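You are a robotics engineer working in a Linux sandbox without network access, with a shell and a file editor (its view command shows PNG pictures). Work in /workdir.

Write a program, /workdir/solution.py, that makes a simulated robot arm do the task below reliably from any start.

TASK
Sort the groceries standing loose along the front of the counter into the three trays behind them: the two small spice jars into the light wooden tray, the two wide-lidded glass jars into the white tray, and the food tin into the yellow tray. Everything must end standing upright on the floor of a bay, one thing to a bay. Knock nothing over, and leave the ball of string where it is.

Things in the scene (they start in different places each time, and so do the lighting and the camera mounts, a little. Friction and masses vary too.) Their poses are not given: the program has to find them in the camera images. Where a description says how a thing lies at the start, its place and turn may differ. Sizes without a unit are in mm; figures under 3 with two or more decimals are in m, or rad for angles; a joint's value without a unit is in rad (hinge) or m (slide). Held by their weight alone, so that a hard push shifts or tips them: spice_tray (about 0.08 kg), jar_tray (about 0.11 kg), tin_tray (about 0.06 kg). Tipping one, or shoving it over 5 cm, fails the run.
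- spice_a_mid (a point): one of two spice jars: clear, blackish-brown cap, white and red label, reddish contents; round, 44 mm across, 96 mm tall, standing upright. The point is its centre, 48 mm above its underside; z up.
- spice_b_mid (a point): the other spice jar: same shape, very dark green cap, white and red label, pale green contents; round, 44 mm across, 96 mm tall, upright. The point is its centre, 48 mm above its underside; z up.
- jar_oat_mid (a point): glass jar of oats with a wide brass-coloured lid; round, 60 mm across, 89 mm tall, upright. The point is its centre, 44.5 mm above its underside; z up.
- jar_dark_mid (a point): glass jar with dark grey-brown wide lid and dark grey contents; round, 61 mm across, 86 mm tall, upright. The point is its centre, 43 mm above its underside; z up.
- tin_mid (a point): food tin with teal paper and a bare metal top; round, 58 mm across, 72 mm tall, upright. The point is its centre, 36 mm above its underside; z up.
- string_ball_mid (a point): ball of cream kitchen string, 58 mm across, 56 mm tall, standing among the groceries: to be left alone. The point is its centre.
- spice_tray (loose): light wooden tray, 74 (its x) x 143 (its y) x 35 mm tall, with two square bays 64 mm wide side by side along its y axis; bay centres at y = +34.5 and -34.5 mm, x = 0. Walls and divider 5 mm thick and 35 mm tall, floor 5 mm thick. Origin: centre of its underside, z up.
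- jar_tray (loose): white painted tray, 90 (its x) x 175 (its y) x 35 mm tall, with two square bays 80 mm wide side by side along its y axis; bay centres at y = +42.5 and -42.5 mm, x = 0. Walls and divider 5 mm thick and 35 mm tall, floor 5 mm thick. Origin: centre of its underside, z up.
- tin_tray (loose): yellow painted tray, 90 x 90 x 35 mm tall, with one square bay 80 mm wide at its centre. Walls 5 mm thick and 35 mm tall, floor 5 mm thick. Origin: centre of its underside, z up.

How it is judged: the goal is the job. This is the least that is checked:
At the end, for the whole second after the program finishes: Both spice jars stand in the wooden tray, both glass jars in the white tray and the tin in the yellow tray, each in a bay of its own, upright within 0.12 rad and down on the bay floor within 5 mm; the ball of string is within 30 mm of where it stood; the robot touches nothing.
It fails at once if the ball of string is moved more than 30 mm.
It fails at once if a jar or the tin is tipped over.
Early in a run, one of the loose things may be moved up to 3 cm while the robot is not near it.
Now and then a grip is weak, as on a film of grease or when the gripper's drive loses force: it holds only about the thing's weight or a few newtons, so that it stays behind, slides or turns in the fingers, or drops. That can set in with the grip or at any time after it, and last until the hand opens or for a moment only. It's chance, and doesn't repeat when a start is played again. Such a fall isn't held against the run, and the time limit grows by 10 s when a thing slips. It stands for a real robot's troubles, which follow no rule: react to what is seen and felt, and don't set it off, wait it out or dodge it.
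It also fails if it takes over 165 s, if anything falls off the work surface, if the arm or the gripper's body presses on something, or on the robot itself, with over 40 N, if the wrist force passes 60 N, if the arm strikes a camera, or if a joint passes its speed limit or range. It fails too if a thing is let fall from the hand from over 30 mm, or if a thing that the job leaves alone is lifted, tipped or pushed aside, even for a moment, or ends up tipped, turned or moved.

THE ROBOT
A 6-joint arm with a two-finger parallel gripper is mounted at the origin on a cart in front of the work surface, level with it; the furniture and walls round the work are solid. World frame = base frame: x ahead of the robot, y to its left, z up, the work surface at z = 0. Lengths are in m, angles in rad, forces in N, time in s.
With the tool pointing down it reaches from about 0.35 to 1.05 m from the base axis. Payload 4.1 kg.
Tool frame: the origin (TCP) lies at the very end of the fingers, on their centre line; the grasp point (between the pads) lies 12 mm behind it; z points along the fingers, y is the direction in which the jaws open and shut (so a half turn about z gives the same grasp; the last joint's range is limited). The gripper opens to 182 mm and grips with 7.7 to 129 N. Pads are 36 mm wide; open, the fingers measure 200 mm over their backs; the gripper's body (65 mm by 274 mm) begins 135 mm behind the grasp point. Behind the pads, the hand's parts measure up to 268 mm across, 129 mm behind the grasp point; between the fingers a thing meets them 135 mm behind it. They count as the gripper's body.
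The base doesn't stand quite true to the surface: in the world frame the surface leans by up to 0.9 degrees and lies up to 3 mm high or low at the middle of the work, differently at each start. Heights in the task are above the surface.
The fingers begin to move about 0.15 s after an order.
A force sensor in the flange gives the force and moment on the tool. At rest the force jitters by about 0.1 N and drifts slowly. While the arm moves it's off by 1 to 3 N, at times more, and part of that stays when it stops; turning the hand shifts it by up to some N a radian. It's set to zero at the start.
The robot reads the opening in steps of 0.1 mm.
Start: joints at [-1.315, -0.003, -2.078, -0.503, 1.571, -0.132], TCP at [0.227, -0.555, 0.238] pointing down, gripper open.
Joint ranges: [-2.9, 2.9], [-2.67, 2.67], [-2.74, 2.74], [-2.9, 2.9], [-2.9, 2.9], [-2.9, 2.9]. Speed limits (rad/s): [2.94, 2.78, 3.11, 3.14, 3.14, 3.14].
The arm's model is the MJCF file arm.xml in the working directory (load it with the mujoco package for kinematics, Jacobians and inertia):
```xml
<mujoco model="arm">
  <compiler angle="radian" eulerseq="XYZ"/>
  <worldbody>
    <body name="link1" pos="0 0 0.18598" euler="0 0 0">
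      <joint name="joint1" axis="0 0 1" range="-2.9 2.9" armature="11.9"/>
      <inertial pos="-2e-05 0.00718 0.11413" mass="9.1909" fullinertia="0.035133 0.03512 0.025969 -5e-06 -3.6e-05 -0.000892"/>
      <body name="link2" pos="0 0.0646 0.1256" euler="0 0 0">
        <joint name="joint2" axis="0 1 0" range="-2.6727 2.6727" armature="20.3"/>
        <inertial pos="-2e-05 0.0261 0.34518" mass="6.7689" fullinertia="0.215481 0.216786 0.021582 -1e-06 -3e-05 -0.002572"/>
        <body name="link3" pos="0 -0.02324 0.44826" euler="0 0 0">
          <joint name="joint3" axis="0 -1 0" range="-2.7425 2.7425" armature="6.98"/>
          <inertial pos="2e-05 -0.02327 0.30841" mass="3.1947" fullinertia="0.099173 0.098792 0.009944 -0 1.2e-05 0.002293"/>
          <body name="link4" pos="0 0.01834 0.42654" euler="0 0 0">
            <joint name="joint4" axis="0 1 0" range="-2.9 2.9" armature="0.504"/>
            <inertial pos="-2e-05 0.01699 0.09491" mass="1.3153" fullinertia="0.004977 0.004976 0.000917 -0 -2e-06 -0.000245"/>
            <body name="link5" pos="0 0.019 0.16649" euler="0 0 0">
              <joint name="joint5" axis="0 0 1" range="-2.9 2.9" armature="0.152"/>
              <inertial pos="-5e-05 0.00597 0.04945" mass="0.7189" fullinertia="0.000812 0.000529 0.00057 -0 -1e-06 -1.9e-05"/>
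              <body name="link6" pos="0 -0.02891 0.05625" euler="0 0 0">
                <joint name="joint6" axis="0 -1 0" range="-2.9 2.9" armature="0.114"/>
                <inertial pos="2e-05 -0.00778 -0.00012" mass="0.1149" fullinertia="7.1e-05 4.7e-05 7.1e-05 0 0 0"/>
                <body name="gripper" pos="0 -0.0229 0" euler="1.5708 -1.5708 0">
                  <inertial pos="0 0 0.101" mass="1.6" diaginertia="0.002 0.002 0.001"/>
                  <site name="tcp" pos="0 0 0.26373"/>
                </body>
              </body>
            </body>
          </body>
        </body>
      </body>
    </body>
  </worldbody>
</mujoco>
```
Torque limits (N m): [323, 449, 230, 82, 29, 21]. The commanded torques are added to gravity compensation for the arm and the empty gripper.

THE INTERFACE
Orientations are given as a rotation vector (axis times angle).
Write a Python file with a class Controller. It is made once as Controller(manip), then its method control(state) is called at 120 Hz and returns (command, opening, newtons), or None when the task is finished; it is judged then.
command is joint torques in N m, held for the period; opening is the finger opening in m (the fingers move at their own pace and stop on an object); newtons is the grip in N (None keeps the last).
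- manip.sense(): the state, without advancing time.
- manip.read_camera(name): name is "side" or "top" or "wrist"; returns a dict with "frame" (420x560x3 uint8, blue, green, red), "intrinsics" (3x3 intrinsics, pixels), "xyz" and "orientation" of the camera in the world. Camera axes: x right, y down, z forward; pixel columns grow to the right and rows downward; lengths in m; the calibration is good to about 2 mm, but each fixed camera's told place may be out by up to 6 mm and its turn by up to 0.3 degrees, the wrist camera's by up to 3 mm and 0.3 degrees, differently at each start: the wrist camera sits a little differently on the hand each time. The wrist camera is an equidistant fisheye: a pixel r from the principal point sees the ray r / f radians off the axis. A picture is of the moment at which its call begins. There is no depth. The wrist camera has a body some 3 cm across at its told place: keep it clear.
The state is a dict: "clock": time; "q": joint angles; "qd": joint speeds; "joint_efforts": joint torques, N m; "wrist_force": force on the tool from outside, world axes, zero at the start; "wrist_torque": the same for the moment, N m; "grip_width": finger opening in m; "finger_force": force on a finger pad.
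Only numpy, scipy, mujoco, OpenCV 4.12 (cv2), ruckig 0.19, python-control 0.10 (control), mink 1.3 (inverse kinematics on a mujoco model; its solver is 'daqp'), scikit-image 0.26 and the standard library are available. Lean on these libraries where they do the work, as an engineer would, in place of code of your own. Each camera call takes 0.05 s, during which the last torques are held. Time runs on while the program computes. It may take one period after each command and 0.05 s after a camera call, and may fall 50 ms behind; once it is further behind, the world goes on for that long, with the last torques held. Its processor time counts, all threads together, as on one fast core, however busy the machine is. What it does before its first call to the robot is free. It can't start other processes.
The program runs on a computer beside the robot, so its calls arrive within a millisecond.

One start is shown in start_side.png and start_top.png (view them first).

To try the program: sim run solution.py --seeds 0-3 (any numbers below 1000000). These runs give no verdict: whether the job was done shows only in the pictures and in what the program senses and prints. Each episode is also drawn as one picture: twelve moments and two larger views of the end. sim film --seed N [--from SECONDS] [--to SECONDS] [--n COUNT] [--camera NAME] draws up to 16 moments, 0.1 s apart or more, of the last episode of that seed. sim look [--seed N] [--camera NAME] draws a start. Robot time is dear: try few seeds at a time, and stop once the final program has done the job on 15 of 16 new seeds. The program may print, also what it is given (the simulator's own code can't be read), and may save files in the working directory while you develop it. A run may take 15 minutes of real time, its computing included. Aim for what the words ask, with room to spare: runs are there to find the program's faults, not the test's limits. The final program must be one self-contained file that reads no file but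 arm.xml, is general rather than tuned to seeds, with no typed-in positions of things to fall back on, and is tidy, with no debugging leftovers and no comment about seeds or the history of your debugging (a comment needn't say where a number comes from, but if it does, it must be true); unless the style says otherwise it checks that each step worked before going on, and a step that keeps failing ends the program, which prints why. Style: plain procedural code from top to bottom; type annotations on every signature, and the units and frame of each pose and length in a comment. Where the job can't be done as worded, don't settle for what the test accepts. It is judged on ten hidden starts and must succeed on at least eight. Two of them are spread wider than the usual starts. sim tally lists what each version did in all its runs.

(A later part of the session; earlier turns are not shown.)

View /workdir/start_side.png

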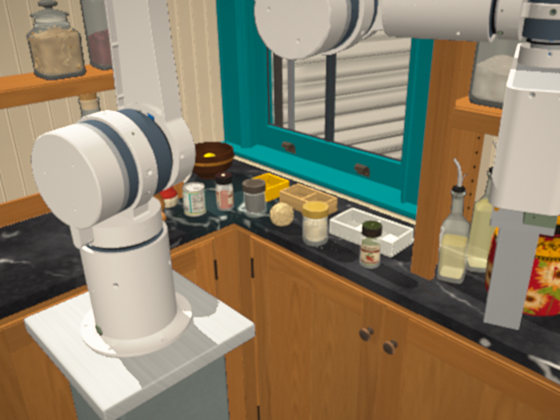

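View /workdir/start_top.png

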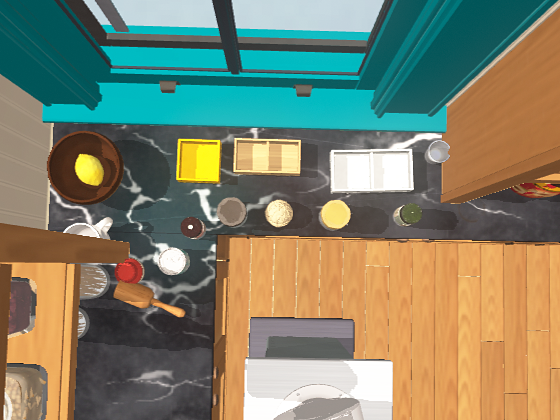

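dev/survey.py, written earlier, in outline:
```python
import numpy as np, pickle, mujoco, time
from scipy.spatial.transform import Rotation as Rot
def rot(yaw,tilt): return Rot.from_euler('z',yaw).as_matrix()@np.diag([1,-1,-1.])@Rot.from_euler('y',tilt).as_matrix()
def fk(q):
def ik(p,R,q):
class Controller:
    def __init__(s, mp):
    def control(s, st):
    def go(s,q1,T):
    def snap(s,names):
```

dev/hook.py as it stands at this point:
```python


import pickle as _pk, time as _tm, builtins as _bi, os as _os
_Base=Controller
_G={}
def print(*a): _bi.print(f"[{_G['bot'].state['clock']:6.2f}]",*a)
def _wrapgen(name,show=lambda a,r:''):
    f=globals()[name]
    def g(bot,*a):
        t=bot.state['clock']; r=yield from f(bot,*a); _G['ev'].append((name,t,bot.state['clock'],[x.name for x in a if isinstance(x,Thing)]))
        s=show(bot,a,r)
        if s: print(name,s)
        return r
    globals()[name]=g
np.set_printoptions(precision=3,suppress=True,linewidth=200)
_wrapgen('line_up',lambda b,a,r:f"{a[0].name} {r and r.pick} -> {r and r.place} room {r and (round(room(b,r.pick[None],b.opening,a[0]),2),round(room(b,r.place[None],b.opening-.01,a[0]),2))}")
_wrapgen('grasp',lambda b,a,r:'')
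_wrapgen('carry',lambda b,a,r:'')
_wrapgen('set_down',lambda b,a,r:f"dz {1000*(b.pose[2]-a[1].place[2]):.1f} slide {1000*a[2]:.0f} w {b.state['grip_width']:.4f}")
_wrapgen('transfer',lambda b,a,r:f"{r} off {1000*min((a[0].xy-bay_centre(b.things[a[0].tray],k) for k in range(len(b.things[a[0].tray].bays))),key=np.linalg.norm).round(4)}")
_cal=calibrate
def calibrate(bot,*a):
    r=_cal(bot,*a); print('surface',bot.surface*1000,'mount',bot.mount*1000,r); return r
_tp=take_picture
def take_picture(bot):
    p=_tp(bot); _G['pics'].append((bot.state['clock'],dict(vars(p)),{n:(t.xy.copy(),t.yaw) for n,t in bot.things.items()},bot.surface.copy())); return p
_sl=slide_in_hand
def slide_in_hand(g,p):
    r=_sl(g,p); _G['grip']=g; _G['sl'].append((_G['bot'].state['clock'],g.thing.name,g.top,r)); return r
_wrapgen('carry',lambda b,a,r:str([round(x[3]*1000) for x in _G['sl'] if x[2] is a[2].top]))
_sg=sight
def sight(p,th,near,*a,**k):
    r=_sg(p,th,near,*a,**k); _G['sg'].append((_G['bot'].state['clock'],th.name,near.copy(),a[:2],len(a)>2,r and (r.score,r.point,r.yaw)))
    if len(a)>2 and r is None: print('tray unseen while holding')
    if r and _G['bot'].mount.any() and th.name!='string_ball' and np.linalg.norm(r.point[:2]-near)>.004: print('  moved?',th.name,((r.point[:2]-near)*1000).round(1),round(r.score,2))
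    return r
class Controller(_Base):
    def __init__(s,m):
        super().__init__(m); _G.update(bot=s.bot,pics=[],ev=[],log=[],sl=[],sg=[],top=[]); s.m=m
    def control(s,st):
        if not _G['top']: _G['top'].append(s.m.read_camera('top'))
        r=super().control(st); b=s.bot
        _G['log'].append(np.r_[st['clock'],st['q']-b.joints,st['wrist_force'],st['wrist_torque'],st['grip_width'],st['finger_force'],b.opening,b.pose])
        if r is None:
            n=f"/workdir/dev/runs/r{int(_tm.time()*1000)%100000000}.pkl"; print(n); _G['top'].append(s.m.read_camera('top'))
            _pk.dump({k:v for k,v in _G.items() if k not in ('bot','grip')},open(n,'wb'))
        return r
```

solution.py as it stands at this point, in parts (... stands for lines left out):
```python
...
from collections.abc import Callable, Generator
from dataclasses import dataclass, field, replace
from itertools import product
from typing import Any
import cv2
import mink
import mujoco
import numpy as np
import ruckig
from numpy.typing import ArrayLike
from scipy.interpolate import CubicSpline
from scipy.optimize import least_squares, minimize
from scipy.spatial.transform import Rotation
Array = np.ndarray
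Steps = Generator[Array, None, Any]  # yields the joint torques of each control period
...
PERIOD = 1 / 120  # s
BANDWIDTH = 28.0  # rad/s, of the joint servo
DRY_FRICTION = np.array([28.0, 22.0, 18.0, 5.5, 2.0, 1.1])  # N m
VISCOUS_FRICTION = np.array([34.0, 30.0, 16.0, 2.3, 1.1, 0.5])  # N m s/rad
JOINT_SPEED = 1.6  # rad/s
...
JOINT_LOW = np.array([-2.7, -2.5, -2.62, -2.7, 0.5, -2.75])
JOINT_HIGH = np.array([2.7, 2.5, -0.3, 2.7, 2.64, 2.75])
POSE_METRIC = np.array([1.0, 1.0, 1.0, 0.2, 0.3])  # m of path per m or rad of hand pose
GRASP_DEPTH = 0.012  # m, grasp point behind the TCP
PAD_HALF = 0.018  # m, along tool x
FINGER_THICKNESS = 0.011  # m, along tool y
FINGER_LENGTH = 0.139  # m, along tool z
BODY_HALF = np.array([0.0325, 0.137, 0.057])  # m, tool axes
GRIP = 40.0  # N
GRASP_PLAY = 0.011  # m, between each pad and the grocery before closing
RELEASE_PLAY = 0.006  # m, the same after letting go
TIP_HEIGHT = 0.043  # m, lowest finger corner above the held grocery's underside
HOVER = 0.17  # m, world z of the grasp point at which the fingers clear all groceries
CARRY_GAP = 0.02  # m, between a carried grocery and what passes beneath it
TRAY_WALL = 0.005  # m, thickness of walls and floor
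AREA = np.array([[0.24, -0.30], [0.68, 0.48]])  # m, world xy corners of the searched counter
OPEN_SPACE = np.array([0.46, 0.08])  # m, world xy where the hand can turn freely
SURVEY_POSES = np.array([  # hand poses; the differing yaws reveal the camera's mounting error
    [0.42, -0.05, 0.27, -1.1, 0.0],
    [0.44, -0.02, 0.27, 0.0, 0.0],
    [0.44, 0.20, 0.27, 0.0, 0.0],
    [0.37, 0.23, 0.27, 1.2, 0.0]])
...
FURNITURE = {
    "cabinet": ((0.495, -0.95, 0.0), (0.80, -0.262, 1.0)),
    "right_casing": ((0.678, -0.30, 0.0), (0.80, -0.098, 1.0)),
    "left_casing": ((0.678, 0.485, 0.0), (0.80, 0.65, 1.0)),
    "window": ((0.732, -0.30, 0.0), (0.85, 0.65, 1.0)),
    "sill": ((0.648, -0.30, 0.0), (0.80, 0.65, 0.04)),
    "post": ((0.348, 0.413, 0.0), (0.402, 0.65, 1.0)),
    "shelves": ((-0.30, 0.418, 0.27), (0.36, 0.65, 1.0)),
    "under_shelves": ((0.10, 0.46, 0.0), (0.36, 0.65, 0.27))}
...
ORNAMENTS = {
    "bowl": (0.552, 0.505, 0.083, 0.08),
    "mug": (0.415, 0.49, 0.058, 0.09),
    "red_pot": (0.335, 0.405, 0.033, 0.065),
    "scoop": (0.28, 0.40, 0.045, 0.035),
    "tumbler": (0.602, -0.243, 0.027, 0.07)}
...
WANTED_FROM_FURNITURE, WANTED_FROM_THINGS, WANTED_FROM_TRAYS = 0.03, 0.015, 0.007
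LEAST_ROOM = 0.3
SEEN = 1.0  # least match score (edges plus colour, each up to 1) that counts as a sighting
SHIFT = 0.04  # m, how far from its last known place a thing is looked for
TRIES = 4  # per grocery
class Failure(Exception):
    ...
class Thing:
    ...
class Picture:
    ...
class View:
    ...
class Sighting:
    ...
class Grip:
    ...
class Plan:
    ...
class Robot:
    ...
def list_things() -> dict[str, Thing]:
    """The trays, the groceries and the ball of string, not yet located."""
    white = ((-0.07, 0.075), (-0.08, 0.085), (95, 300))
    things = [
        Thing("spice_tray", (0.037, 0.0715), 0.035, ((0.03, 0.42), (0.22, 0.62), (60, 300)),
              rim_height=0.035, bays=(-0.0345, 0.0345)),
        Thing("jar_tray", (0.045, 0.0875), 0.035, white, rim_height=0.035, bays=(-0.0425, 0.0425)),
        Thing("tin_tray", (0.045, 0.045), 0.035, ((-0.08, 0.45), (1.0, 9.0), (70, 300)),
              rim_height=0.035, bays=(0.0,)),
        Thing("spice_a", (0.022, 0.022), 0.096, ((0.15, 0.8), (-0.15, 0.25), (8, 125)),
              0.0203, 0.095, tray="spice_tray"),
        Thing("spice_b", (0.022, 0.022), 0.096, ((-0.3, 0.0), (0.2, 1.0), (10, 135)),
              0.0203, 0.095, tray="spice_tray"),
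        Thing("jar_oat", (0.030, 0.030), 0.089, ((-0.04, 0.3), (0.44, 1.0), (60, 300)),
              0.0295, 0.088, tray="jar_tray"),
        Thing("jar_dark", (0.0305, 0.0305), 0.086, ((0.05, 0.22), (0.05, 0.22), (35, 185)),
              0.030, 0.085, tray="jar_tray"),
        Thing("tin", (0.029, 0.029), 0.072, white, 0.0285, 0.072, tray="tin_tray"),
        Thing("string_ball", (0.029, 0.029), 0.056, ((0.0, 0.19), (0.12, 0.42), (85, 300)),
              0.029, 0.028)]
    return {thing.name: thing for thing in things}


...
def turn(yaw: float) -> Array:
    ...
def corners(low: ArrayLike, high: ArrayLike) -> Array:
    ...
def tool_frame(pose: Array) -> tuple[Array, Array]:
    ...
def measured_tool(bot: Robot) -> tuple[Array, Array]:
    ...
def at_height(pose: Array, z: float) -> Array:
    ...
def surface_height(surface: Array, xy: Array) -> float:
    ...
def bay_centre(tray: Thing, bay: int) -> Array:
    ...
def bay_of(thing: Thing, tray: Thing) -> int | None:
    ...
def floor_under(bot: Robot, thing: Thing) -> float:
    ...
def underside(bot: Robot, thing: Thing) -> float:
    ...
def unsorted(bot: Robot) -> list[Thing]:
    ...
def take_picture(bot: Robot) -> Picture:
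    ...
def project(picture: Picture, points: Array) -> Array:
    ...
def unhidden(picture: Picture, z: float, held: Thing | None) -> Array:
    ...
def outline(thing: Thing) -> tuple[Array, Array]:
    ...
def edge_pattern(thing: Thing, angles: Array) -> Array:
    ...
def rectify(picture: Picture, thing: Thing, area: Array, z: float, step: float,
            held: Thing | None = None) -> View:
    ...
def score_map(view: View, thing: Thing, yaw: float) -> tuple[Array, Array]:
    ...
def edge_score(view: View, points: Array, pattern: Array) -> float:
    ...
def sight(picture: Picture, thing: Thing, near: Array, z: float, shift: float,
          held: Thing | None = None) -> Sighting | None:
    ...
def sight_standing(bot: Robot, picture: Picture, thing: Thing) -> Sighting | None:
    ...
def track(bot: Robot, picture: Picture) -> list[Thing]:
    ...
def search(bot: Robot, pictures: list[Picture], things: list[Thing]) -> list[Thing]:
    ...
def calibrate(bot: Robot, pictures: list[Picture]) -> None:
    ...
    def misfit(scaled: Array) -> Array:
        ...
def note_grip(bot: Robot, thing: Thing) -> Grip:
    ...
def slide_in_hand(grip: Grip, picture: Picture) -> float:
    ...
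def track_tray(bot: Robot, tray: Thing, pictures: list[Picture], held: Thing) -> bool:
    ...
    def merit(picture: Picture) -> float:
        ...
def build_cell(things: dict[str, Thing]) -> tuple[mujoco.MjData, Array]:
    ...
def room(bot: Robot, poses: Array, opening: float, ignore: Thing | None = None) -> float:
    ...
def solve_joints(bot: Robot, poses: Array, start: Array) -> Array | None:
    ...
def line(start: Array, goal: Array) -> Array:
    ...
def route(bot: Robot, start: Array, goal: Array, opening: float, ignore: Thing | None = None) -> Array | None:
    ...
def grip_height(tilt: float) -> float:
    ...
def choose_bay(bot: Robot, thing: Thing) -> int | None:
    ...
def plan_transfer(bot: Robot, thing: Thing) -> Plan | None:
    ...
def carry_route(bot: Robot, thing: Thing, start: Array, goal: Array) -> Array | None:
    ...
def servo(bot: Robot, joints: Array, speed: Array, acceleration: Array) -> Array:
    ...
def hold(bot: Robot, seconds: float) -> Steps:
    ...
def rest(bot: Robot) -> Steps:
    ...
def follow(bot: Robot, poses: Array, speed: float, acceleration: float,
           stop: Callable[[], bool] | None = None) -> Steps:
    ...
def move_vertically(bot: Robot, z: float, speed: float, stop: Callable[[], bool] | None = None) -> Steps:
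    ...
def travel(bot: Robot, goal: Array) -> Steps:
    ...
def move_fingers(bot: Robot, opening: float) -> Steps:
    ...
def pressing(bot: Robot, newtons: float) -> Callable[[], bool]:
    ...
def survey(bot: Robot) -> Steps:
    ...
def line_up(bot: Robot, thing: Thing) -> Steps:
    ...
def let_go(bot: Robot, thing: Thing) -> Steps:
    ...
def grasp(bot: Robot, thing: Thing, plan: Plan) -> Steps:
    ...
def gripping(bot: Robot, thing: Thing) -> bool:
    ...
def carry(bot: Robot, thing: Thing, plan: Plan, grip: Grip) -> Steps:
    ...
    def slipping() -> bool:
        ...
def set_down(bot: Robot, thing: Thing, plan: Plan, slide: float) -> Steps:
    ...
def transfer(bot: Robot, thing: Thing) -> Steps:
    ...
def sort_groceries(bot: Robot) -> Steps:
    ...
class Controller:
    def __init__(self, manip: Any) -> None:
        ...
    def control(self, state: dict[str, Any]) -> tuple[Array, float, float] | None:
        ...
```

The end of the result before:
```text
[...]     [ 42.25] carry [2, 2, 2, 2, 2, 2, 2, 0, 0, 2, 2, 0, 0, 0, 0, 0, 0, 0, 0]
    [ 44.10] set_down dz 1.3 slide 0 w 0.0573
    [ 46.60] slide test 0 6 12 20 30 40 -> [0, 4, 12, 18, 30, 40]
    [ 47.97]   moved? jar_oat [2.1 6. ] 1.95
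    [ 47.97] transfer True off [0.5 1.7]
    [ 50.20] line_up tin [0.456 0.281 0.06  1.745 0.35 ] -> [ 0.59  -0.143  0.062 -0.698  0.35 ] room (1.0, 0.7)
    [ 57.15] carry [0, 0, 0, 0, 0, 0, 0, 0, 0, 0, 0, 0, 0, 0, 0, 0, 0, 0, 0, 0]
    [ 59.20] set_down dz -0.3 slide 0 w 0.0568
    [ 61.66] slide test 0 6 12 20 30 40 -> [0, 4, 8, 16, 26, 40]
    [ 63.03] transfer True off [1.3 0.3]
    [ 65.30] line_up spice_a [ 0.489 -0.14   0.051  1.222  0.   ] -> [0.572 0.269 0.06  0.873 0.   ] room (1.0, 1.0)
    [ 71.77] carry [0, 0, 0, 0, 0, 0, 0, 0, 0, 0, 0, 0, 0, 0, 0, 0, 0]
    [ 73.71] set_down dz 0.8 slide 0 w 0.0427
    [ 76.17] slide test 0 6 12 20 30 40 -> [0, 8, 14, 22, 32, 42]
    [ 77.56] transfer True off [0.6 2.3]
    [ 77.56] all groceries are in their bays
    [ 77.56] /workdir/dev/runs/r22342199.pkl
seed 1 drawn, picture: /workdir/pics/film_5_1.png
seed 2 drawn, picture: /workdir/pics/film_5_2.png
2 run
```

```bash
cd /workdir; rm dev/runs/r22342199.pkl; cat > dev/see.py <<'E'
import sys,pickle; sys.path.insert(0,'.')
from solution import *
G=pickle.load(open('dev/runs/r22185588.pkl','rb'))
bot=Controller(None).bot; th=bot.things['spice_b']; rows=[]
for x in G['pics']:
    p=Picture(**x[1]); v=rectify(p,th,AREA,.095,.002); s,sh=score_map(v,th,0); c=np.unravel_index(s.argmax(),s.shape); print(s.max(),sh[c],AREA[0]+np.array(c)*.002)
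    u=project(p,np.r_[AREA[0]+np.array(c)*.002,.095]).astype(int); print(np.median(p.frame[u[1]-8:u[1]+8,u[0]-8:u[0]+8],(0,1)))
    rows.append(p.frame[:300])
cv2.imwrite('dev/m0.png',cv2.resize(np.vstack([np.hstack(rows[:2]),np.hstack(rows[2:])]),None,fx=1.6,fy=1.6))
E
python dev/see.py
```

View /workdir/dev/m0.png

```text
0.8788904 1.0 [ 0.46  -0.134]
[41. 58. 58.]
0.76930493 1.0 [0.422 0.28 ]
[234. 245. 249.]
0.8421726 0.45000002 [0.34  0.302]
[27. 28. 42.]
0.75181556 1.0 [0.332 0.306]
[42. 46. 61.]
```

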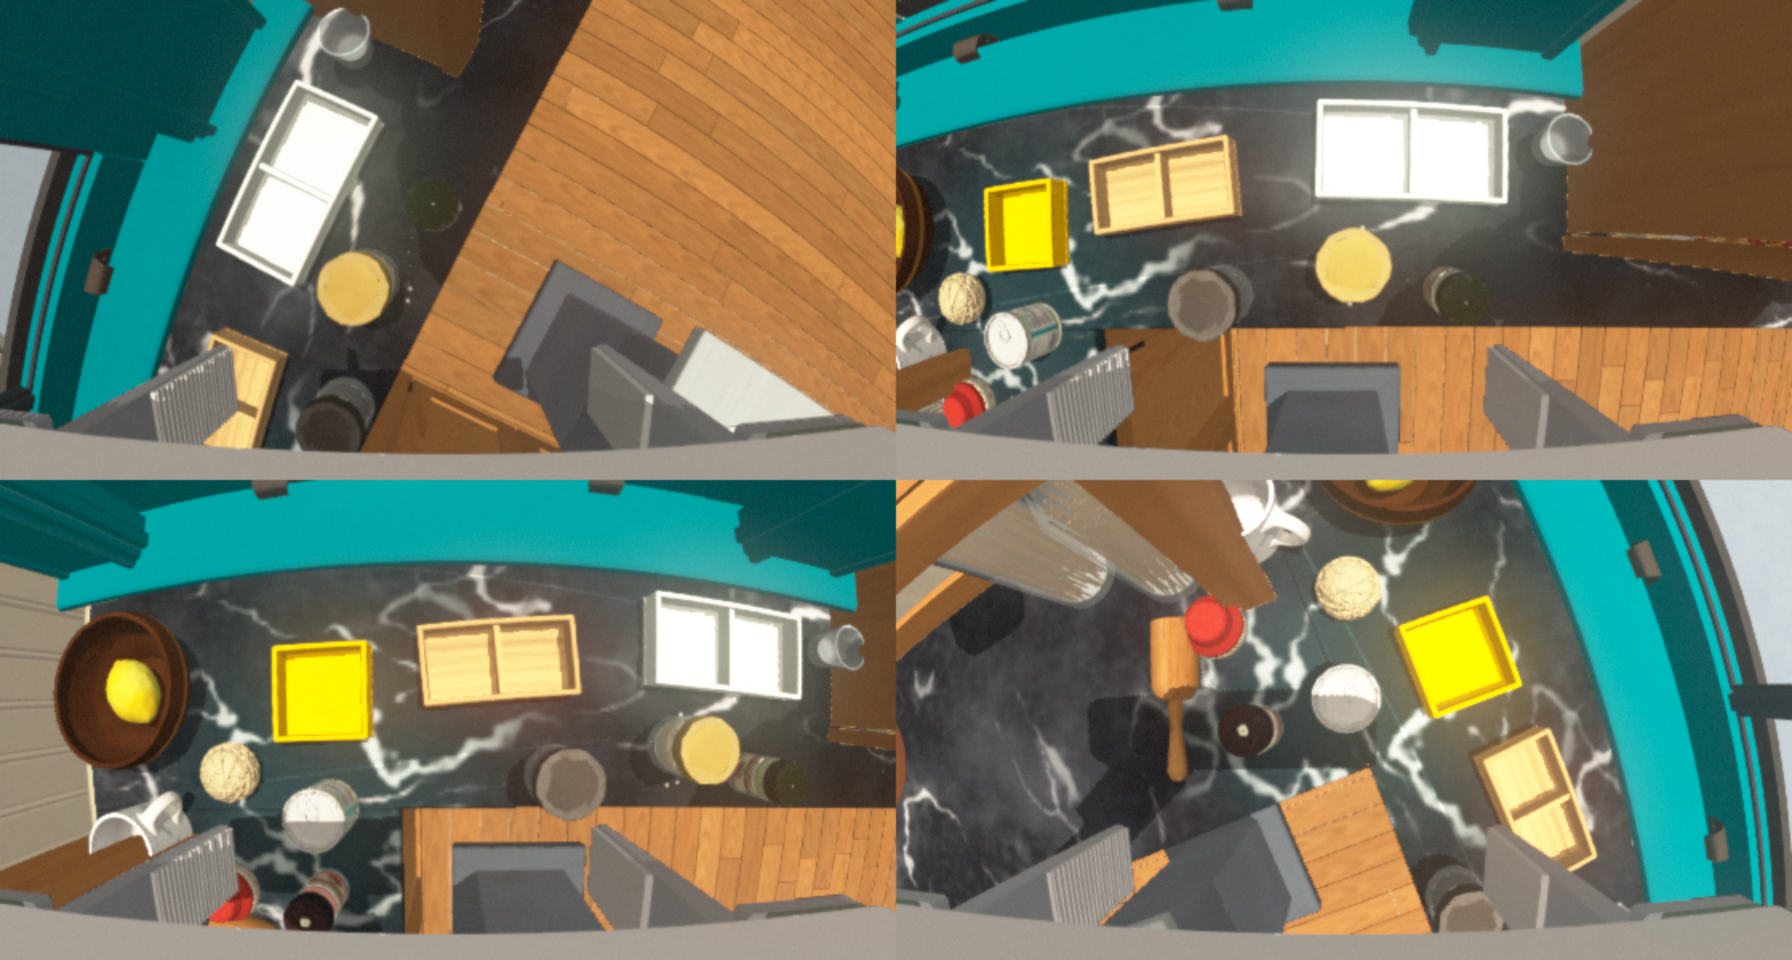

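```bash
cd /workdir; python - <<'E'
s=open('dev/hook.py').read()
s=s.replace("_G['pics'].append((bot.state['clock'],dict(vars(p)),","_G['pics'].append((bot.state['clock'],dict(vars(p)),")
s=s.replace("            _pk.dump(","""            for i,x in enumerate(_G['pics']):
                if i>=4: x[1]['frame']=cv2.imencode('.jpg',x[1]['frame'],[cv2.IMWRITE_JPEG_QUALITY,97,cv2.IMWRITE_JPEG_SAMPLING_FACTOR,cv2.IMWRITE_JPEG_SAMPLING_FACTOR_444])[1]
            _G['log']=np.array(_G['log'],'f4')
            _pk.dump(""")
open('dev/hook.py','w').write(s)
E
cat > dev/hook3.py <<'E'
def sort_groceries(bot):
    tcp, axes = measured_tool(bot)
    bot.joints = bot.state["q"].copy()
    bot.pose = np.r_[tcp - GRASP_DEPTH * axes[:, 2], np.arctan2(axes[1, 0], axes[0, 0]), 0.0]
    yield from survey(bot)
E
cat solution.py dev/hook.py dev/hook3.py > dev/logged.py; sim run dev/logged.py --seeds 20-35 | grep -E "pkl|stopped"; mkdir -p dev/surv; cp dev/runs/*.pkl dev/surv/; ls dev/surv | wc -l
```

```text
    [  6.38] /workdir/dev/runs/r22392069.pkl
    [  6.38] /workdir/dev/runs/r22391445.pkl
    [  6.38] /workdir/dev/runs/r22393870.pkl
    [  6.38] /workdir/dev/runs/r22392078.pkl
    [  6.38] /workdir/dev/runs/r22407310.pkl
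    [  6.38] /workdir/dev/runs/r22407489.pkl
    [  6.38] /workdir/dev/runs/r22408100.pkl
    [  6.38] /workdir/dev/runs/r22409388.pkl
    [  6.38] /workdir/dev/runs/r22422296.pkl
    [  6.38] /workdir/dev/runs/r22423149.pkl
    [  6.38] /workdir/dev/runs/r22423372.pkl
    [  6.38] /workdir/dev/runs/r22425965.pkl
    [  6.38] /workdir/dev/runs/r22439575.pkl
    [  6.38] /workdir/dev/runs/r22438148.pkl
    [  6.38] /workdir/dev/runs/r22439686.pkl
    [  6.38] /workdir/dev/runs/r22441244.pkl
18
```

```bash
cd /workdir; rm dev/surv/r22071051.pkl; python - <<'E'
s=open('solution.py').read()
def rep(a,b):
    global s
    assert a in s,a
    s=s.replace(a,b)
rep("((0.15, 0.8), (-0.15, 0.25), (8, 125))","((0.09, 0.8), (-0.15, 0.25), (0, 125))")
rep("((-0.3, 0.0), (0.2, 1.0), (10, 135))","((-0.3, 0.07), (0.12, 1.0), (0, 135))")
open('solution.py','w').write(s)
E
cat > dev/tune.py <<'E'
import sys,pickle,glob,time; sys.path.insert(0,'.')
from solution import *
import solution as S
from multiprocessing import Pool
cv2.setNumThreads(1)
np.set_printoptions(precision=2,suppress=True,linewidth=170)
def pic(d):
    d=dict(d)
    if d['frame'].ndim==1: d['frame']=cv2.imdecode(d['frame'],1)
    return Picture(**d)
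def one(f):
    G=pickle.load(open(f,'rb')); bot=Controller(None).bot; pics=[pic(x[1]) for x in G['pics'][:4]]
    S.SEEN=.6; miss=search(bot,pics,list(bot.things.values())); S.SEEN=1.0; o=f[-13:]+str([m.name for m in miss])+'\n'
    if not miss: calibrate(bot,pics)
    o+=f'{bot.surface*1000} {bot.mount*1000}\n'; rec=[]
    pics=[replace(p,position=p.position+p.rotation@bot.mount[:3],rotation=p.rotation@Rotation.from_rotvec(bot.mount[3:]).as_matrix()) for p in pics]
    for th in bot.things.values():
        if np.isnan(th.xy[0]): continue
        S.SEEN=0;r=[sight_standing(bot,p,th) for p in pics]
        fp=0
        for p in pics:
            v=rectify(p,th,AREA,th.rim_height,.002); s,sh=score_map(v,th,0); g=AREA[0]+np.dstack(np.indices(s.shape))*.002; ok=sh>.7
            for t in bot.things.values():
                if t.rim or t is th: ok&=np.linalg.norm(g-t.xy,axis=2)>t.half[0]+.01
            for x,y,rr,_ in ORNAMENTS.values(): ok&=np.linalg.norm(g-(x,y),axis=2)>rr
            fp=max(fp,(s*ok).max())
        o+=f'  {th.name:12s}{(th.xy*1000).round()} yaw {th.yaw:5.2f} fp {fp:.2f} '+' '.join('     -    ' if x is None else f'{x.score:.2f}/{1000*np.linalg.norm(x.point[:2]-th.xy):4.1f} ' for x in r)+'\n'
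    return o
if __name__=='__main__':
    for o in Pool(4).map(one,sorted(glob.glob('dev/surv/*.pkl'))): print(o,end='')
E
OMP_NUM_THREADS=1 python dev/tune.py
```

```text
r22185588.pkl[]
[-0.24 -6.64 -0.07] [ 1.63 -0.2  -0.15  1.08  1.64  2.98]
  spice_tray  [559. 136.] yaw  0.10 fp 1.15      -     1.57/ 1.3  1.64/ 0.6  1.45/ 0.3 
  jar_tray    [ 586. -100.] yaw -0.01 fp 0.87 1.45/ 0.3  1.23/ 0.5  1.19/ 0.5       -    
  tin_tray    [531. 300.] yaw  0.02 fp 0.75      -     1.58/ 0.2  1.57/ 0.2  1.44/ 0.6 
  spice_a     [335. 305.] yaw  0.00 fp 1.28      -          -          -     1.68/ 0.1 
  spice_b     [ 458. -136.] yaw  0.00 fp 1.17 1.41/ 0.1  0.94/ 1.3  0.74/33.1       -    
  jar_oat     [484. -46.] yaw  0.00 fp 1.18 1.93/ 0.3  1.91/ 0.3  1.91/ 0.5       -    
  jar_dark    [452.  80.] yaw  0.00 fp 1.41      -     1.79/ 0.6  1.57/ 0.7       -    
  tin         [419. 298.] yaw  0.00 fp 1.18      -     1.74/ 0.2  1.50/ 0.5  1.59/ 0.7 
  string_ball [455. 396.] yaw  0.00 fp 1.38      -     1.47/11.3  1.57/ 3.6  1.75/ 3.2 
r22391445.pkl[]
[ 0.64 -7.8  -9.62] [ 0.29  1.17  0.51 -0.27 -3.17 -0.04]
  spice_tray  [560. -61.] yaw -0.09 fp 1.14 1.42/ 1.2  1.40/ 0.3  1.47/ 0.9       -    
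  jar_tray    [578. 284.] yaw -0.07 fp 0.83      -     1.54/ 0.5  1.71/ 1.2  1.52/ 1.0 
  tin_tray    [589. 109.] yaw  0.03 fp 0.58      -     1.52/ 0.3  1.62/ 0.1  1.63/ 0.3 
  spice_a     [370. 291.] yaw  0.00 fp 0.79      -          -     1.53/ 0.3  1.77/ 0.6 
  spice_b     [465. 404.] yaw  0.00 fp 0.74      -     1.68/ 0.4  1.70/ 0.1  1.65/ 0.3 
  jar_oat     [451. -15.] yaw  0.00 fp 1.04 1.86/ 0.7  1.62/ 0.5  1.78/ 0.2       -    
  jar_dark    [457.  80.] yaw  0.00 fp 0.78      -     1.75/ 0.6  1.83/ 0.7       -    
  tin         [490. 196.] yaw  0.00 fp 1.04      -     1.64/ 0.2  1.85/ 0.2  1.68/ 0.1 
  string_ball [ 452. -134.] yaw  0.00 fp 0.87 1.91/12.3  1.82/12.3  1.47/ 4.0       -    
r22392069.pkl[]
[ 0.8   8.75 -9.69] [ 0.63 -0.26  0.3  -0.46 -0.17  2.99]
  spice_tray  [571. 269.] yaw  0.01 fp 1.21      -     1.55/ 0.1  1.85/ 0.2  1.69/ 0.2 
  jar_tray    [ 574. -103.] yaw  0.10 fp 0.78 1.70/ 0.5  1.76/ 0.4  1.60/ 0.9       -    
  tin_tray    [579.  84.] yaw -0.04 fp 0.59 1.39/11.8  1.49/ 0.9  1.70/ 0.4       -    
  spice_a     [453. 108.] yaw  0.00 fp 1.03      -     1.56/ 0.3  1.53/ 0.2       -    
  spice_b     [338. 287.] yaw  0.00 fp 0.76      -          -          -     1.60/ 0.3 
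  jar_oat     [427. -37.] yaw  0.00 fp 0.61 1.86/21.9  1.88/ 0.1  1.80/ 0.2       -    
  jar_dark    [424. 305.] yaw  0.00 fp 1.09      -     1.41/ 0.2  1.73/ 0.0  1.80/ 0.2 
  tin         [ 466. -125.] yaw  0.00 fp 1.20 1.95/ 0.2  1.91/ 0.3  1.86/ 0.4       -    
  string_ball [454. 400.] yaw  0.00 fp 1.32      -     1.53/13.5  1.66/ 5.0  1.79/ 1.2 
r22392078.pkl[]
[ 2.58 -4.33 -9.7 ] [ 0.08 -0.92  0.84  1.8  -1.77 -0.28]
  spice_tray  [557. 319.] yaw -0.07 fp 1.19      -     1.63/ 1.7  1.79/ 0.3  1.70/ 0.4 
  jar_tray    [566. 110.] yaw -0.03 fp 0.91      -     1.43/ 0.4  1.62/ 0.6  1.48/ 0.8 
  tin_tray    [ 568. -116.] yaw -0.04 fp 0.73 1.61/ 0.3  1.61/ 1.0  1.45/ 1.0       -    
  spice_a     [394. 327.] yaw  0.00 fp 1.06      -     1.55/ 0.0  1.57/ 0.4  1.66/ 0.4 
  spice_b     [460. 250.] yaw  0.00 fp 0.71      -     1.72/ 0.5  1.55/ 0.2  1.57/ 1.0 
  jar_oat     [465. 389.] yaw  0.00 fp 1.21      -     1.72/ 0.8  1.86/ 0.4  1.92/ 0.5 
  jar_dark    [ 453. -134.] yaw  0.00 fp 0.96 1.92/ 0.3  1.81/ 0.2  1.72/ 0.3       -    
  tin         [443. -30.] yaw  0.00 fp 1.33 1.60/15.7  1.71/ 1.0  1.82/ 0.2       -    
  string_ball [453.  80.] yaw  0.00 fp 1.51 1.87/ 3.2  1.84/ 3.4  1.86/ 2.5  2.31/ 4.2 
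r22393870.pkl[]
[-2.52  3.36 -3.77] [ 0.52  0.3  -0.96 -0.66 -3.38  3.28]
  spice_tray  [ 274. -238.] yaw  0.00 fp 1.37 0.68/32.1       -          -          -    
  jar_tray    [563. 284.] yaw  0.07 fp 0.80      -     1.56/ 0.8  1.73/ 0.8  1.58/ 0.5 
  tin_tray    [553.  86.] yaw -0.09 fp 0.70 1.33/13.3  1.60/ 0.2  1.60/ 0.2       -    
  spice_a     [ 449. -122.] yaw  0.00 fp 1.08 1.66/16.5  1.62/ 0.4  1.67/ 0.6       -    
  spice_b     [450.  71.] yaw  0.00 fp 1.11      -     1.43/ 0.5  1.54/ 0.4       -    
  jar_oat     [449. -27.] yaw  0.00 fp 0.72 1.90/ 0.1  1.75/ 0.6  1.79/ 0.4       -    
  jar_dark    [458. 296.] yaw  0.00 fp 0.90      -     1.73/ 0.9  1.86/ 0.8  1.79/ 0.2 
  tin         [338. 305.] yaw  0.00 fp 1.05      -          -          -     1.84/ 0.5 
  string_ball [452. 193.] yaw  0.00 fp 1.54      -     1.66/ 4.2  1.78/ 1.3  1.83/ 1.3 
r22407310.pkl[]
[-0.73  6.8   7.74] [ 1.37  2.81  0.06 -1.83  3.44  3.02]
  spice_tray  [ 274. -238.] yaw  0.00 fp 1.22 0.68/37.3       -          -          -    
  jar_tray    [576.  52.] yaw -0.08 fp 0.88 1.37/ 0.4  1.59/ 0.6  1.56/ 0.8       -    
  tin_tray    [ 595. -144.] yaw -0.02 fp 0.56 1.57/ 0.4  1.57/ 0.4  1.50/ 1.7       -    
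  spice_a     [390. 270.] yaw  0.00 fp 0.84      -     1.81/ 0.4  1.61/ 0.7  1.65/ 0.7 
  spice_b     [462. -40.] yaw  0.00 fp 0.79 1.65/ 0.2  1.61/ 0.4  1.58/ 0.8       -    
  jar_oat     [457. 391.] yaw  0.00 fp 0.64      -     1.74/ 0.4  1.86/ 0.1  1.47/ 0.3 
  jar_dark    [442. 300.] yaw  0.00 fp 0.75      -     1.74/ 1.7  1.81/ 0.7  1.59/ 0.2 
  tin         [457.  99.] yaw  0.00 fp 1.19      -     1.81/ 0.4  1.91/ 0.3       -    
  string_ball [ 451. -121.] yaw  0.00 fp 1.22 1.90/ 4.7  1.83/ 5.8  1.53/ 7.7       -    
r22407489.pkl[]
[-0.49 -8.2  -3.67] [ 1.43  0.44 -0.13  0.89  3.2   3.84]
  spice_tray  [ 575. -114.] yaw -0.02 fp 1.15 1.71/ 1.0  1.81/ 0.7  1.62/ 0.2       -    
  jar_tray    [576. 170.] yaw  0.06 fp 0.86      -     1.66/ 0.7  1.82/ 0.9  1.73/ 0.6 
  tin_tray    [559. 354.] yaw  0.09 fp 0.80      -     1.59/ 1.2  1.63/ 0.3  1.68/ 0.4 
  spice_a     [373. 296.] yaw  0.00 fp 0.87      -     1.83/ 0.4  1.60/ 0.1  1.72/ 0.2 
  spice_b     [456. 187.] yaw  0.00 fp 0.84      -     1.62/ 0.7  1.64/ 0.7  1.50/ 0.3 
  jar_oat     [461. -39.] yaw  0.00 fp 0.59 1.94/ 0.4  1.90/ 0.2  1.79/ 0.3       -    
  jar_dark    [454. 292.] yaw  0.00 fp 0.88      -     1.68/ 0.8  1.87/ 0.3  1.84/ 0.7 
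  tin         [ 458. -137.] yaw  0.00 fp 1.25 1.96/ 0.2  1.85/ 0.3  1.83/ 0.9       -    
  string_ball [447.  88.] yaw  0.00 fp 1.26 2.13/ 7.0  1.74/ 2.6  1.85/ 4.3       -    
r22408100.pkl[]
[-1.64 -5.36 -2.54] [ 0.67 -1.3  -0.99  1.97  1.99 -1.36]
  spice_tray  [572. 190.] yaw  0.05 fp 1.21      -     1.32/ 0.8  1.56/ 0.2  1.21/ 0.5 
  jar_tray    [571. -70.] yaw -0.07 fp 0.76 1.38/ 0.5  1.45/ 0.7  1.45/ 0.9       -    
  tin_tray    [569. 352.] yaw -0.03 fp 0.68      -     1.58/ 0.4  1.60/ 0.1  1.56/ 0.4 
  spice_a     [473.  -4.] yaw  0.00 fp 0.82 1.62/ 0.3  1.64/ 0.2  1.63/ 0.2       -    
  spice_b     [436. 167.] yaw  0.00 fp 0.96      -     1.84/ 0.7  1.65/ 3.2  1.58/ 0.6 
  jar_oat     [ 451. -135.] yaw  0.00 fp 1.24 1.84/ 0.3  1.40/ 0.5  1.56/ 0.5       -    
  jar_dark    [433. 362.] yaw  0.00 fp 0.87      -     1.58/ 0.2  1.78/ 0.4  1.56/ 0.2 
  tin         [381. 285.] yaw  0.00 fp 1.13      -     1.99/ 1.3  1.76/ 1.6  1.81/ 0.5 
  string_ball [471.  90.] yaw  0.00 fp 1.21 1.73/ 4.5  1.60/ 2.5  1.89/ 2.8  1.51/ 0.4 
r22409388.pkl[]
[ 0.41  4.19 10.63] [-1.28  0.52  0.29 -1.49 -3.94  1.6 ]
  spice_tray  [595. 287.] yaw -0.04 fp 1.11      -     1.67/ 0.1  1.81/ 0.8  1.24/ 0.8 
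  jar_tray    [571. 102.] yaw -0.05 fp 0.86      -     1.61/ 0.8  1.61/ 0.1  1.33/ 0.6 
  tin_tray    [584. -98.] yaw -0.08 fp 0.56 1.40/ 0.2  1.39/ 1.1  1.46/ 1.4       -    
  spice_a     [341. 321.] yaw  0.00 fp 0.72      -          -          -     1.77/ 0.1 
  spice_b     [464. 246.] yaw  0.00 fp 0.69      -     1.65/ 0.2  1.62/ 0.3  1.62/ 2.1 
  jar_oat     [450. -18.] yaw  0.00 fp 1.24 1.79/ 0.4  1.79/ 0.7  1.64/ 1.3       -    
  jar_dark    [489. 376.] yaw  0.00 fp 0.65      -     1.76/ 0.7  1.71/ 0.1  1.66/ 0.3 
  tin         [ 520. -200.] yaw  0.00 fp 1.16 1.95/ 0.3  1.91/ 0.5  1.87/ 0.2       -    
  string_ball [459.  67.] yaw  0.00 fp 1.35 1.72/ 5.3  1.85/ 4.8  1.90/ 3.5       -    
r22422296.pkl[]
[ 0.87 12.4  -1.04] [ 1.27  2.99  0.81 -0.61 -0.5   2.24]
  spice_tray  [592. 111.] yaw -0.09 fp 1.17      -     1.58/ 1.2  1.60/ 0.4  1.23/ 1.4 
  jar_tray    [565. -93.] yaw  0.09 fp 0.70 1.53/ 1.7  1.56/ 0.3  1.45/ 0.2       -    
  tin_tray    [557. 280.] yaw  0.06 fp 0.63      -     1.54/ 0.4  1.61/ 0.7  1.58/ 0.3 
  spice_a     [388. 277.] yaw  0.00 fp 0.82      -     1.82/ 0.9  1.60/ 0.6  1.69/ 0.5 
  spice_b     [451.  74.] yaw  0.00 fp 1.17      -     1.58/ 0.1  1.63/ 0.4       -    
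  jar_oat     [438. 179.] yaw  0.00 fp 0.95      -     1.92/ 0.9  1.81/ 0.1  1.55/ 0.2 
  jar_dark    [453. -22.] yaw  0.00 fp 0.73 1.60/ 0.4  1.45/ 0.4  1.50/ 1.0       -    
  tin         [466. 370.] yaw  0.00 fp 1.05      -     1.89/ 0.2  1.90/ 0.3  1.85/ 0.6 
  string_ball [ 453. -127.] yaw  0.00 fp 1.37 1.92/ 8.1  1.86/ 7.8  1.54/ 3.8       -    
r22423149.pkl[]
[  0.68   1.79 -13.37] [ 0.41 -1.1   0.09  0.16 -1.56  5.84]
  spice_tray  [594. 320.] yaw -0.04 fp 1.24      -     1.54/ 0.1  1.57/ 0.4  1.53/ 1.3 
  jar_tray    [590.  74.] yaw  0.00 fp 0.93 1.22/ 2.1  1.54/ 0.6  1.55/ 0.8  1.50/ 0.9 
  tin_tray    [ 595. -142.] yaw  0.03 fp 0.65 1.56/ 0.7  1.48/ 0.5  1.46/ 1.4       -    
  spice_a     [453. -34.] yaw  0.00 fp 1.20 1.48/ 0.8  1.66/ 0.1  1.64/ 0.1       -    
  spice_b     [384. 361.] yaw  0.00 fp 0.86      -     1.69/ 0.1       -     1.59/ 0.1 
  jar_oat     [451.  81.] yaw  0.00 fp 0.82      -     1.84/ 0.6  1.86/ 0.7       -    
  jar_dark    [460. 189.] yaw  0.00 fp 0.82      -     1.73/ 0.6  1.59/ 1.0  1.75/ 0.4 
  tin         [ 495. -160.] yaw  0.00 fp 1.30 1.95/ 0.7  1.92/ 0.6  1.91/ 0.3       -    
  string_ball [463. 326.] yaw  0.00 fp 1.29      -     1.54/ 7.5  1.72/ 2.7  1.91/ 1.3 
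r22423372.pkl[]
[-1.81  3.64 -0.84] [ 1.12  0.57 -0.65 -0.31 -0.13  2.24]
  spice_tray  [564. -97.] yaw  0.01 fp 1.19 1.45/ 0.9  1.53/ 0.8  1.42/ 0.2       -    
  jar_tray    [562. 271.] yaw -0.08 fp 0.76      -     1.56/ 0.6  1.66/ 0.4  1.54/ 0.2 
  tin_tray    [573.  94.] yaw  0.03 fp 0.52 1.08/13.0  1.49/ 0.3  1.58/ 0.4       -    
  spice_a     [464.  72.] yaw  0.00 fp 0.74 1.74/ 6.9  1.61/ 0.3  1.53/ 0.4       -    
  spice_b     [445. 376.] yaw  0.00 fp 0.73      -     1.70/ 0.5  1.71/ 2.0  1.71/ 1.5 
  jar_oat     [ 451. -130.] yaw  0.00 fp 1.14 1.90/ 0.4  1.46/ 0.4  1.36/ 0.3       -    
  jar_dark    [456. -23.] yaw  0.00 fp 0.93 1.31/ 1.2  1.17/ 1.3  1.21/ 0.6       -    
  tin         [447. 194.] yaw  0.00 fp 1.06      -     1.79/ 0.6  1.79/ 0.6  1.87/ 1.1 
  string_ball [449. 286.] yaw  0.00 fp 0.99      -     1.51/ 3.0  1.90/ 2.4  1.83/ 1.8 
r22425965.pkl[]
[ 0.01 11.66  5.08] [-1.36  0.9   0.17 -0.83 -3.93 -0.28]
  spice_tray  [ 572. -105.] yaw  0.00 fp 1.13 1.61/ 0.6  1.61/ 0.2  1.52/ 0.5       -    
  jar_tray    [560. 112.] yaw -0.05 fp 0.87      -     1.55/ 1.2  1.60/ 0.3       -    
  tin_tray    [589. 298.] yaw  0.09 fp 0.63      -     1.54/ 0.7  1.66/ 0.8  1.59/ 0.2 
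  spice_a     [481. -45.] yaw  0.00 fp 0.84 1.56/ 0.8  1.65/ 0.3  1.62/ 0.4       -    
  spice_b     [340. 287.] yaw  0.00 fp 1.15      -          -          -     1.68/ 0.1 
  jar_oat     [ 449. -132.] yaw  0.00 fp 1.06 1.90/ 0.2  1.84/ 0.5  1.70/ 1.1       -    
  jar_dark    [463.  98.] yaw  0.00 fp 0.64      -     1.77/ 1.0  1.88/ 1.0       -    
  tin         [445. 342.] yaw  0.00 fp 1.27      -     1.88/ 0.4  1.91/ 0.5  1.96/ 0.0 
  string_ball [464. 185.] yaw  0.00 fp 1.26      -     1.64/ 5.0  1.86/ 4.3  1.81/ 3.6 
r22438148.pkl[]
[-1.89 -1.01 -0.14] [ 0.48  2.21 -0.44 -3.6   0.4  -1.41]
  spice_tray  [ 574. -101.] yaw -0.05 fp 1.19 1.52/ 0.7  1.65/ 0.5  1.50/ 0.6       -    
  jar_tray    [583. 136.] yaw  0.01 fp 0.87      -     1.62/ 1.0  1.76/ 0.3  1.72/ 0.9 
  tin_tray    [561. 317.] yaw -0.09 fp 0.77      -     1.57/ 0.6  1.69/ 0.1  1.69/ 0.3 
  spice_a     [469. -46.] yaw  0.00 fp 0.68 1.58/ 0.4  1.69/ 0.2  1.64/ 0.3       -    
  spice_b     [476.  26.] yaw  0.00 fp 0.66 1.65/ 0.3  1.57/ 0.2  1.62/ 0.1       -    
  jar_oat     [338. 320.] yaw  0.00 fp 0.70      -          -          -     1.67/ 0.2 
  jar_dark    [ 453. -141.] yaw  0.00 fp 0.68 1.68/ 0.6  1.63/ 0.2  1.57/ 0.6       -    
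  tin         [453. 179.] yaw  0.00 fp 1.20      -     1.74/ 0.8  1.92/ 0.5  1.90/ 0.1 
  string_ball [452. 399.] yaw  0.00 fp 0.85      -     1.47/10.9  1.66/ 2.0  1.84/ 3.2 
r22439575.pkl[]
[1.33 9.56 0.96] [ 0.43  0.78  0.75  0.53  2.49 -1.19]
  spice_tray  [ 270. -232.] yaw  0.00 fp 1.43 0.73/26.2       -          -          -    
  jar_tray    [587. -95.] yaw  0.03 fp 0.88 1.39/ 0.2  1.59/ 0.2  1.47/ 0.1       -    
  tin_tray    [588.  91.] yaw  0.00 fp 0.65 1.17/13.4  1.58/ 1.2  1.67/ 1.1  1.67/ 0.5 
  spice_a     [449.  64.] yaw  0.00 fp 0.70 1.78/ 8.2  1.56/ 0.4  1.59/ 0.2       -    
  spice_b     [ 467. -179.] yaw  0.00 fp 1.12 1.62/ 0.2  1.59/ 0.1  1.67/ 0.3       -    
  jar_oat     [461. 286.] yaw  0.00 fp 1.05      -     1.78/ 0.3  1.89/ 0.6  1.59/ 0.7 
  jar_dark    [448. 176.] yaw  0.00 fp 0.64      -     1.50/ 1.6  1.38/ 0.5  1.50/ 0.9 
  tin         [363. 327.] yaw  0.00 fp 1.01      -     1.95/ 0.4  1.89/ 1.3  1.84/ 1.4 
  string_ball [446. -34.] yaw  0.00 fp 1.26 1.82/ 3.5  1.88/ 2.4  1.65/ 1.2       -    
r22439686.pkl[]
[-2.84  2.15  2.52] [ 1.64  0.39 -1.04  2.6  -2.96  0.25]
  spice_tray  [597. 298.] yaw  0.03 fp 1.12      -     1.49/ 0.9  1.64/ 0.7  1.11/ 0.8 
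  jar_tray    [554. -47.] yaw  0.08 fp 0.72 1.49/ 1.2  1.59/ 1.0  1.51/ 0.6       -    
  tin_tray    [586. 133.] yaw  0.04 fp 0.52      -     1.50/ 0.4  1.63/ 0.1  1.51/ 1.0 
  spice_a     [456. 174.] yaw  0.00 fp 0.82      -     1.60/ 0.6  1.65/ 1.0  1.63/ 0.4 
  spice_b     [437. -14.] yaw  0.00 fp 0.99 1.55/ 0.6  1.66/ 1.6  1.74/ 0.3       -    
  jar_oat     [399. 288.] yaw  0.00 fp 1.04      -     1.93/ 2.5  1.82/ 0.5  1.92/ 0.4 
  jar_dark    [451.  84.] yaw  0.00 fp 0.76      -     1.80/ 0.7  1.86/ 0.5       -    
  tin         [ 450. -122.] yaw  0.00 fp 1.08 1.64/ 0.1  1.45/ 0.4  1.41/ 0.2       -    
  string_ball [472. 359.] yaw  0.00 fp 1.42      -     1.45/12.8  1.69/ 3.2  1.78/ 1.8 
r22441244.pkl[]
[-1.39  1.53  7.28] [-0.13  0.1  -0.59  1.83  0.94  4.54]
  spice_tray  [571. -50.] yaw  0.09 fp 1.17 1.42/ 0.4  1.62/ 0.5  1.48/ 1.3       -    
  jar_tray    [557. 313.] yaw  0.08 fp 0.82      -     1.57/ 0.4  1.69/ 0.3  1.59/ 0.9 
  tin_tray    [587. 120.] yaw -0.07 fp 0.58      -     1.58/ 0.2  1.77/ 0.1  1.56/ 0.3 
  spice_a     [397. 308.] yaw  0.00 fp 1.12      -     1.62/ 0.2  1.59/ 0.4  1.73/ 0.2 
  spice_b     [468. 226.] yaw  0.00 fp 0.89      -     1.67/ 0.3  1.53/ 0.5  1.53/ 2.3 
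  jar_oat     [451. 386.] yaw  0.00 fp 0.69      -     1.73/ 0.6  1.98/ 2.0  1.71/ 0.5 
  jar_dark    [449.  79.] yaw  0.00 fp 0.82      -     1.73/ 0.7  1.76/ 1.5       -    
  tin         [ 475. -106.] yaw  0.00 fp 1.07 1.91/ 0.3  1.92/ 0.2  1.89/ 0.1       -    
  string_ball [455. -25.] yaw  0.00 fp 1.37 1.90/ 3.3  1.90/ 2.5  1.58/ 1.7       -
```

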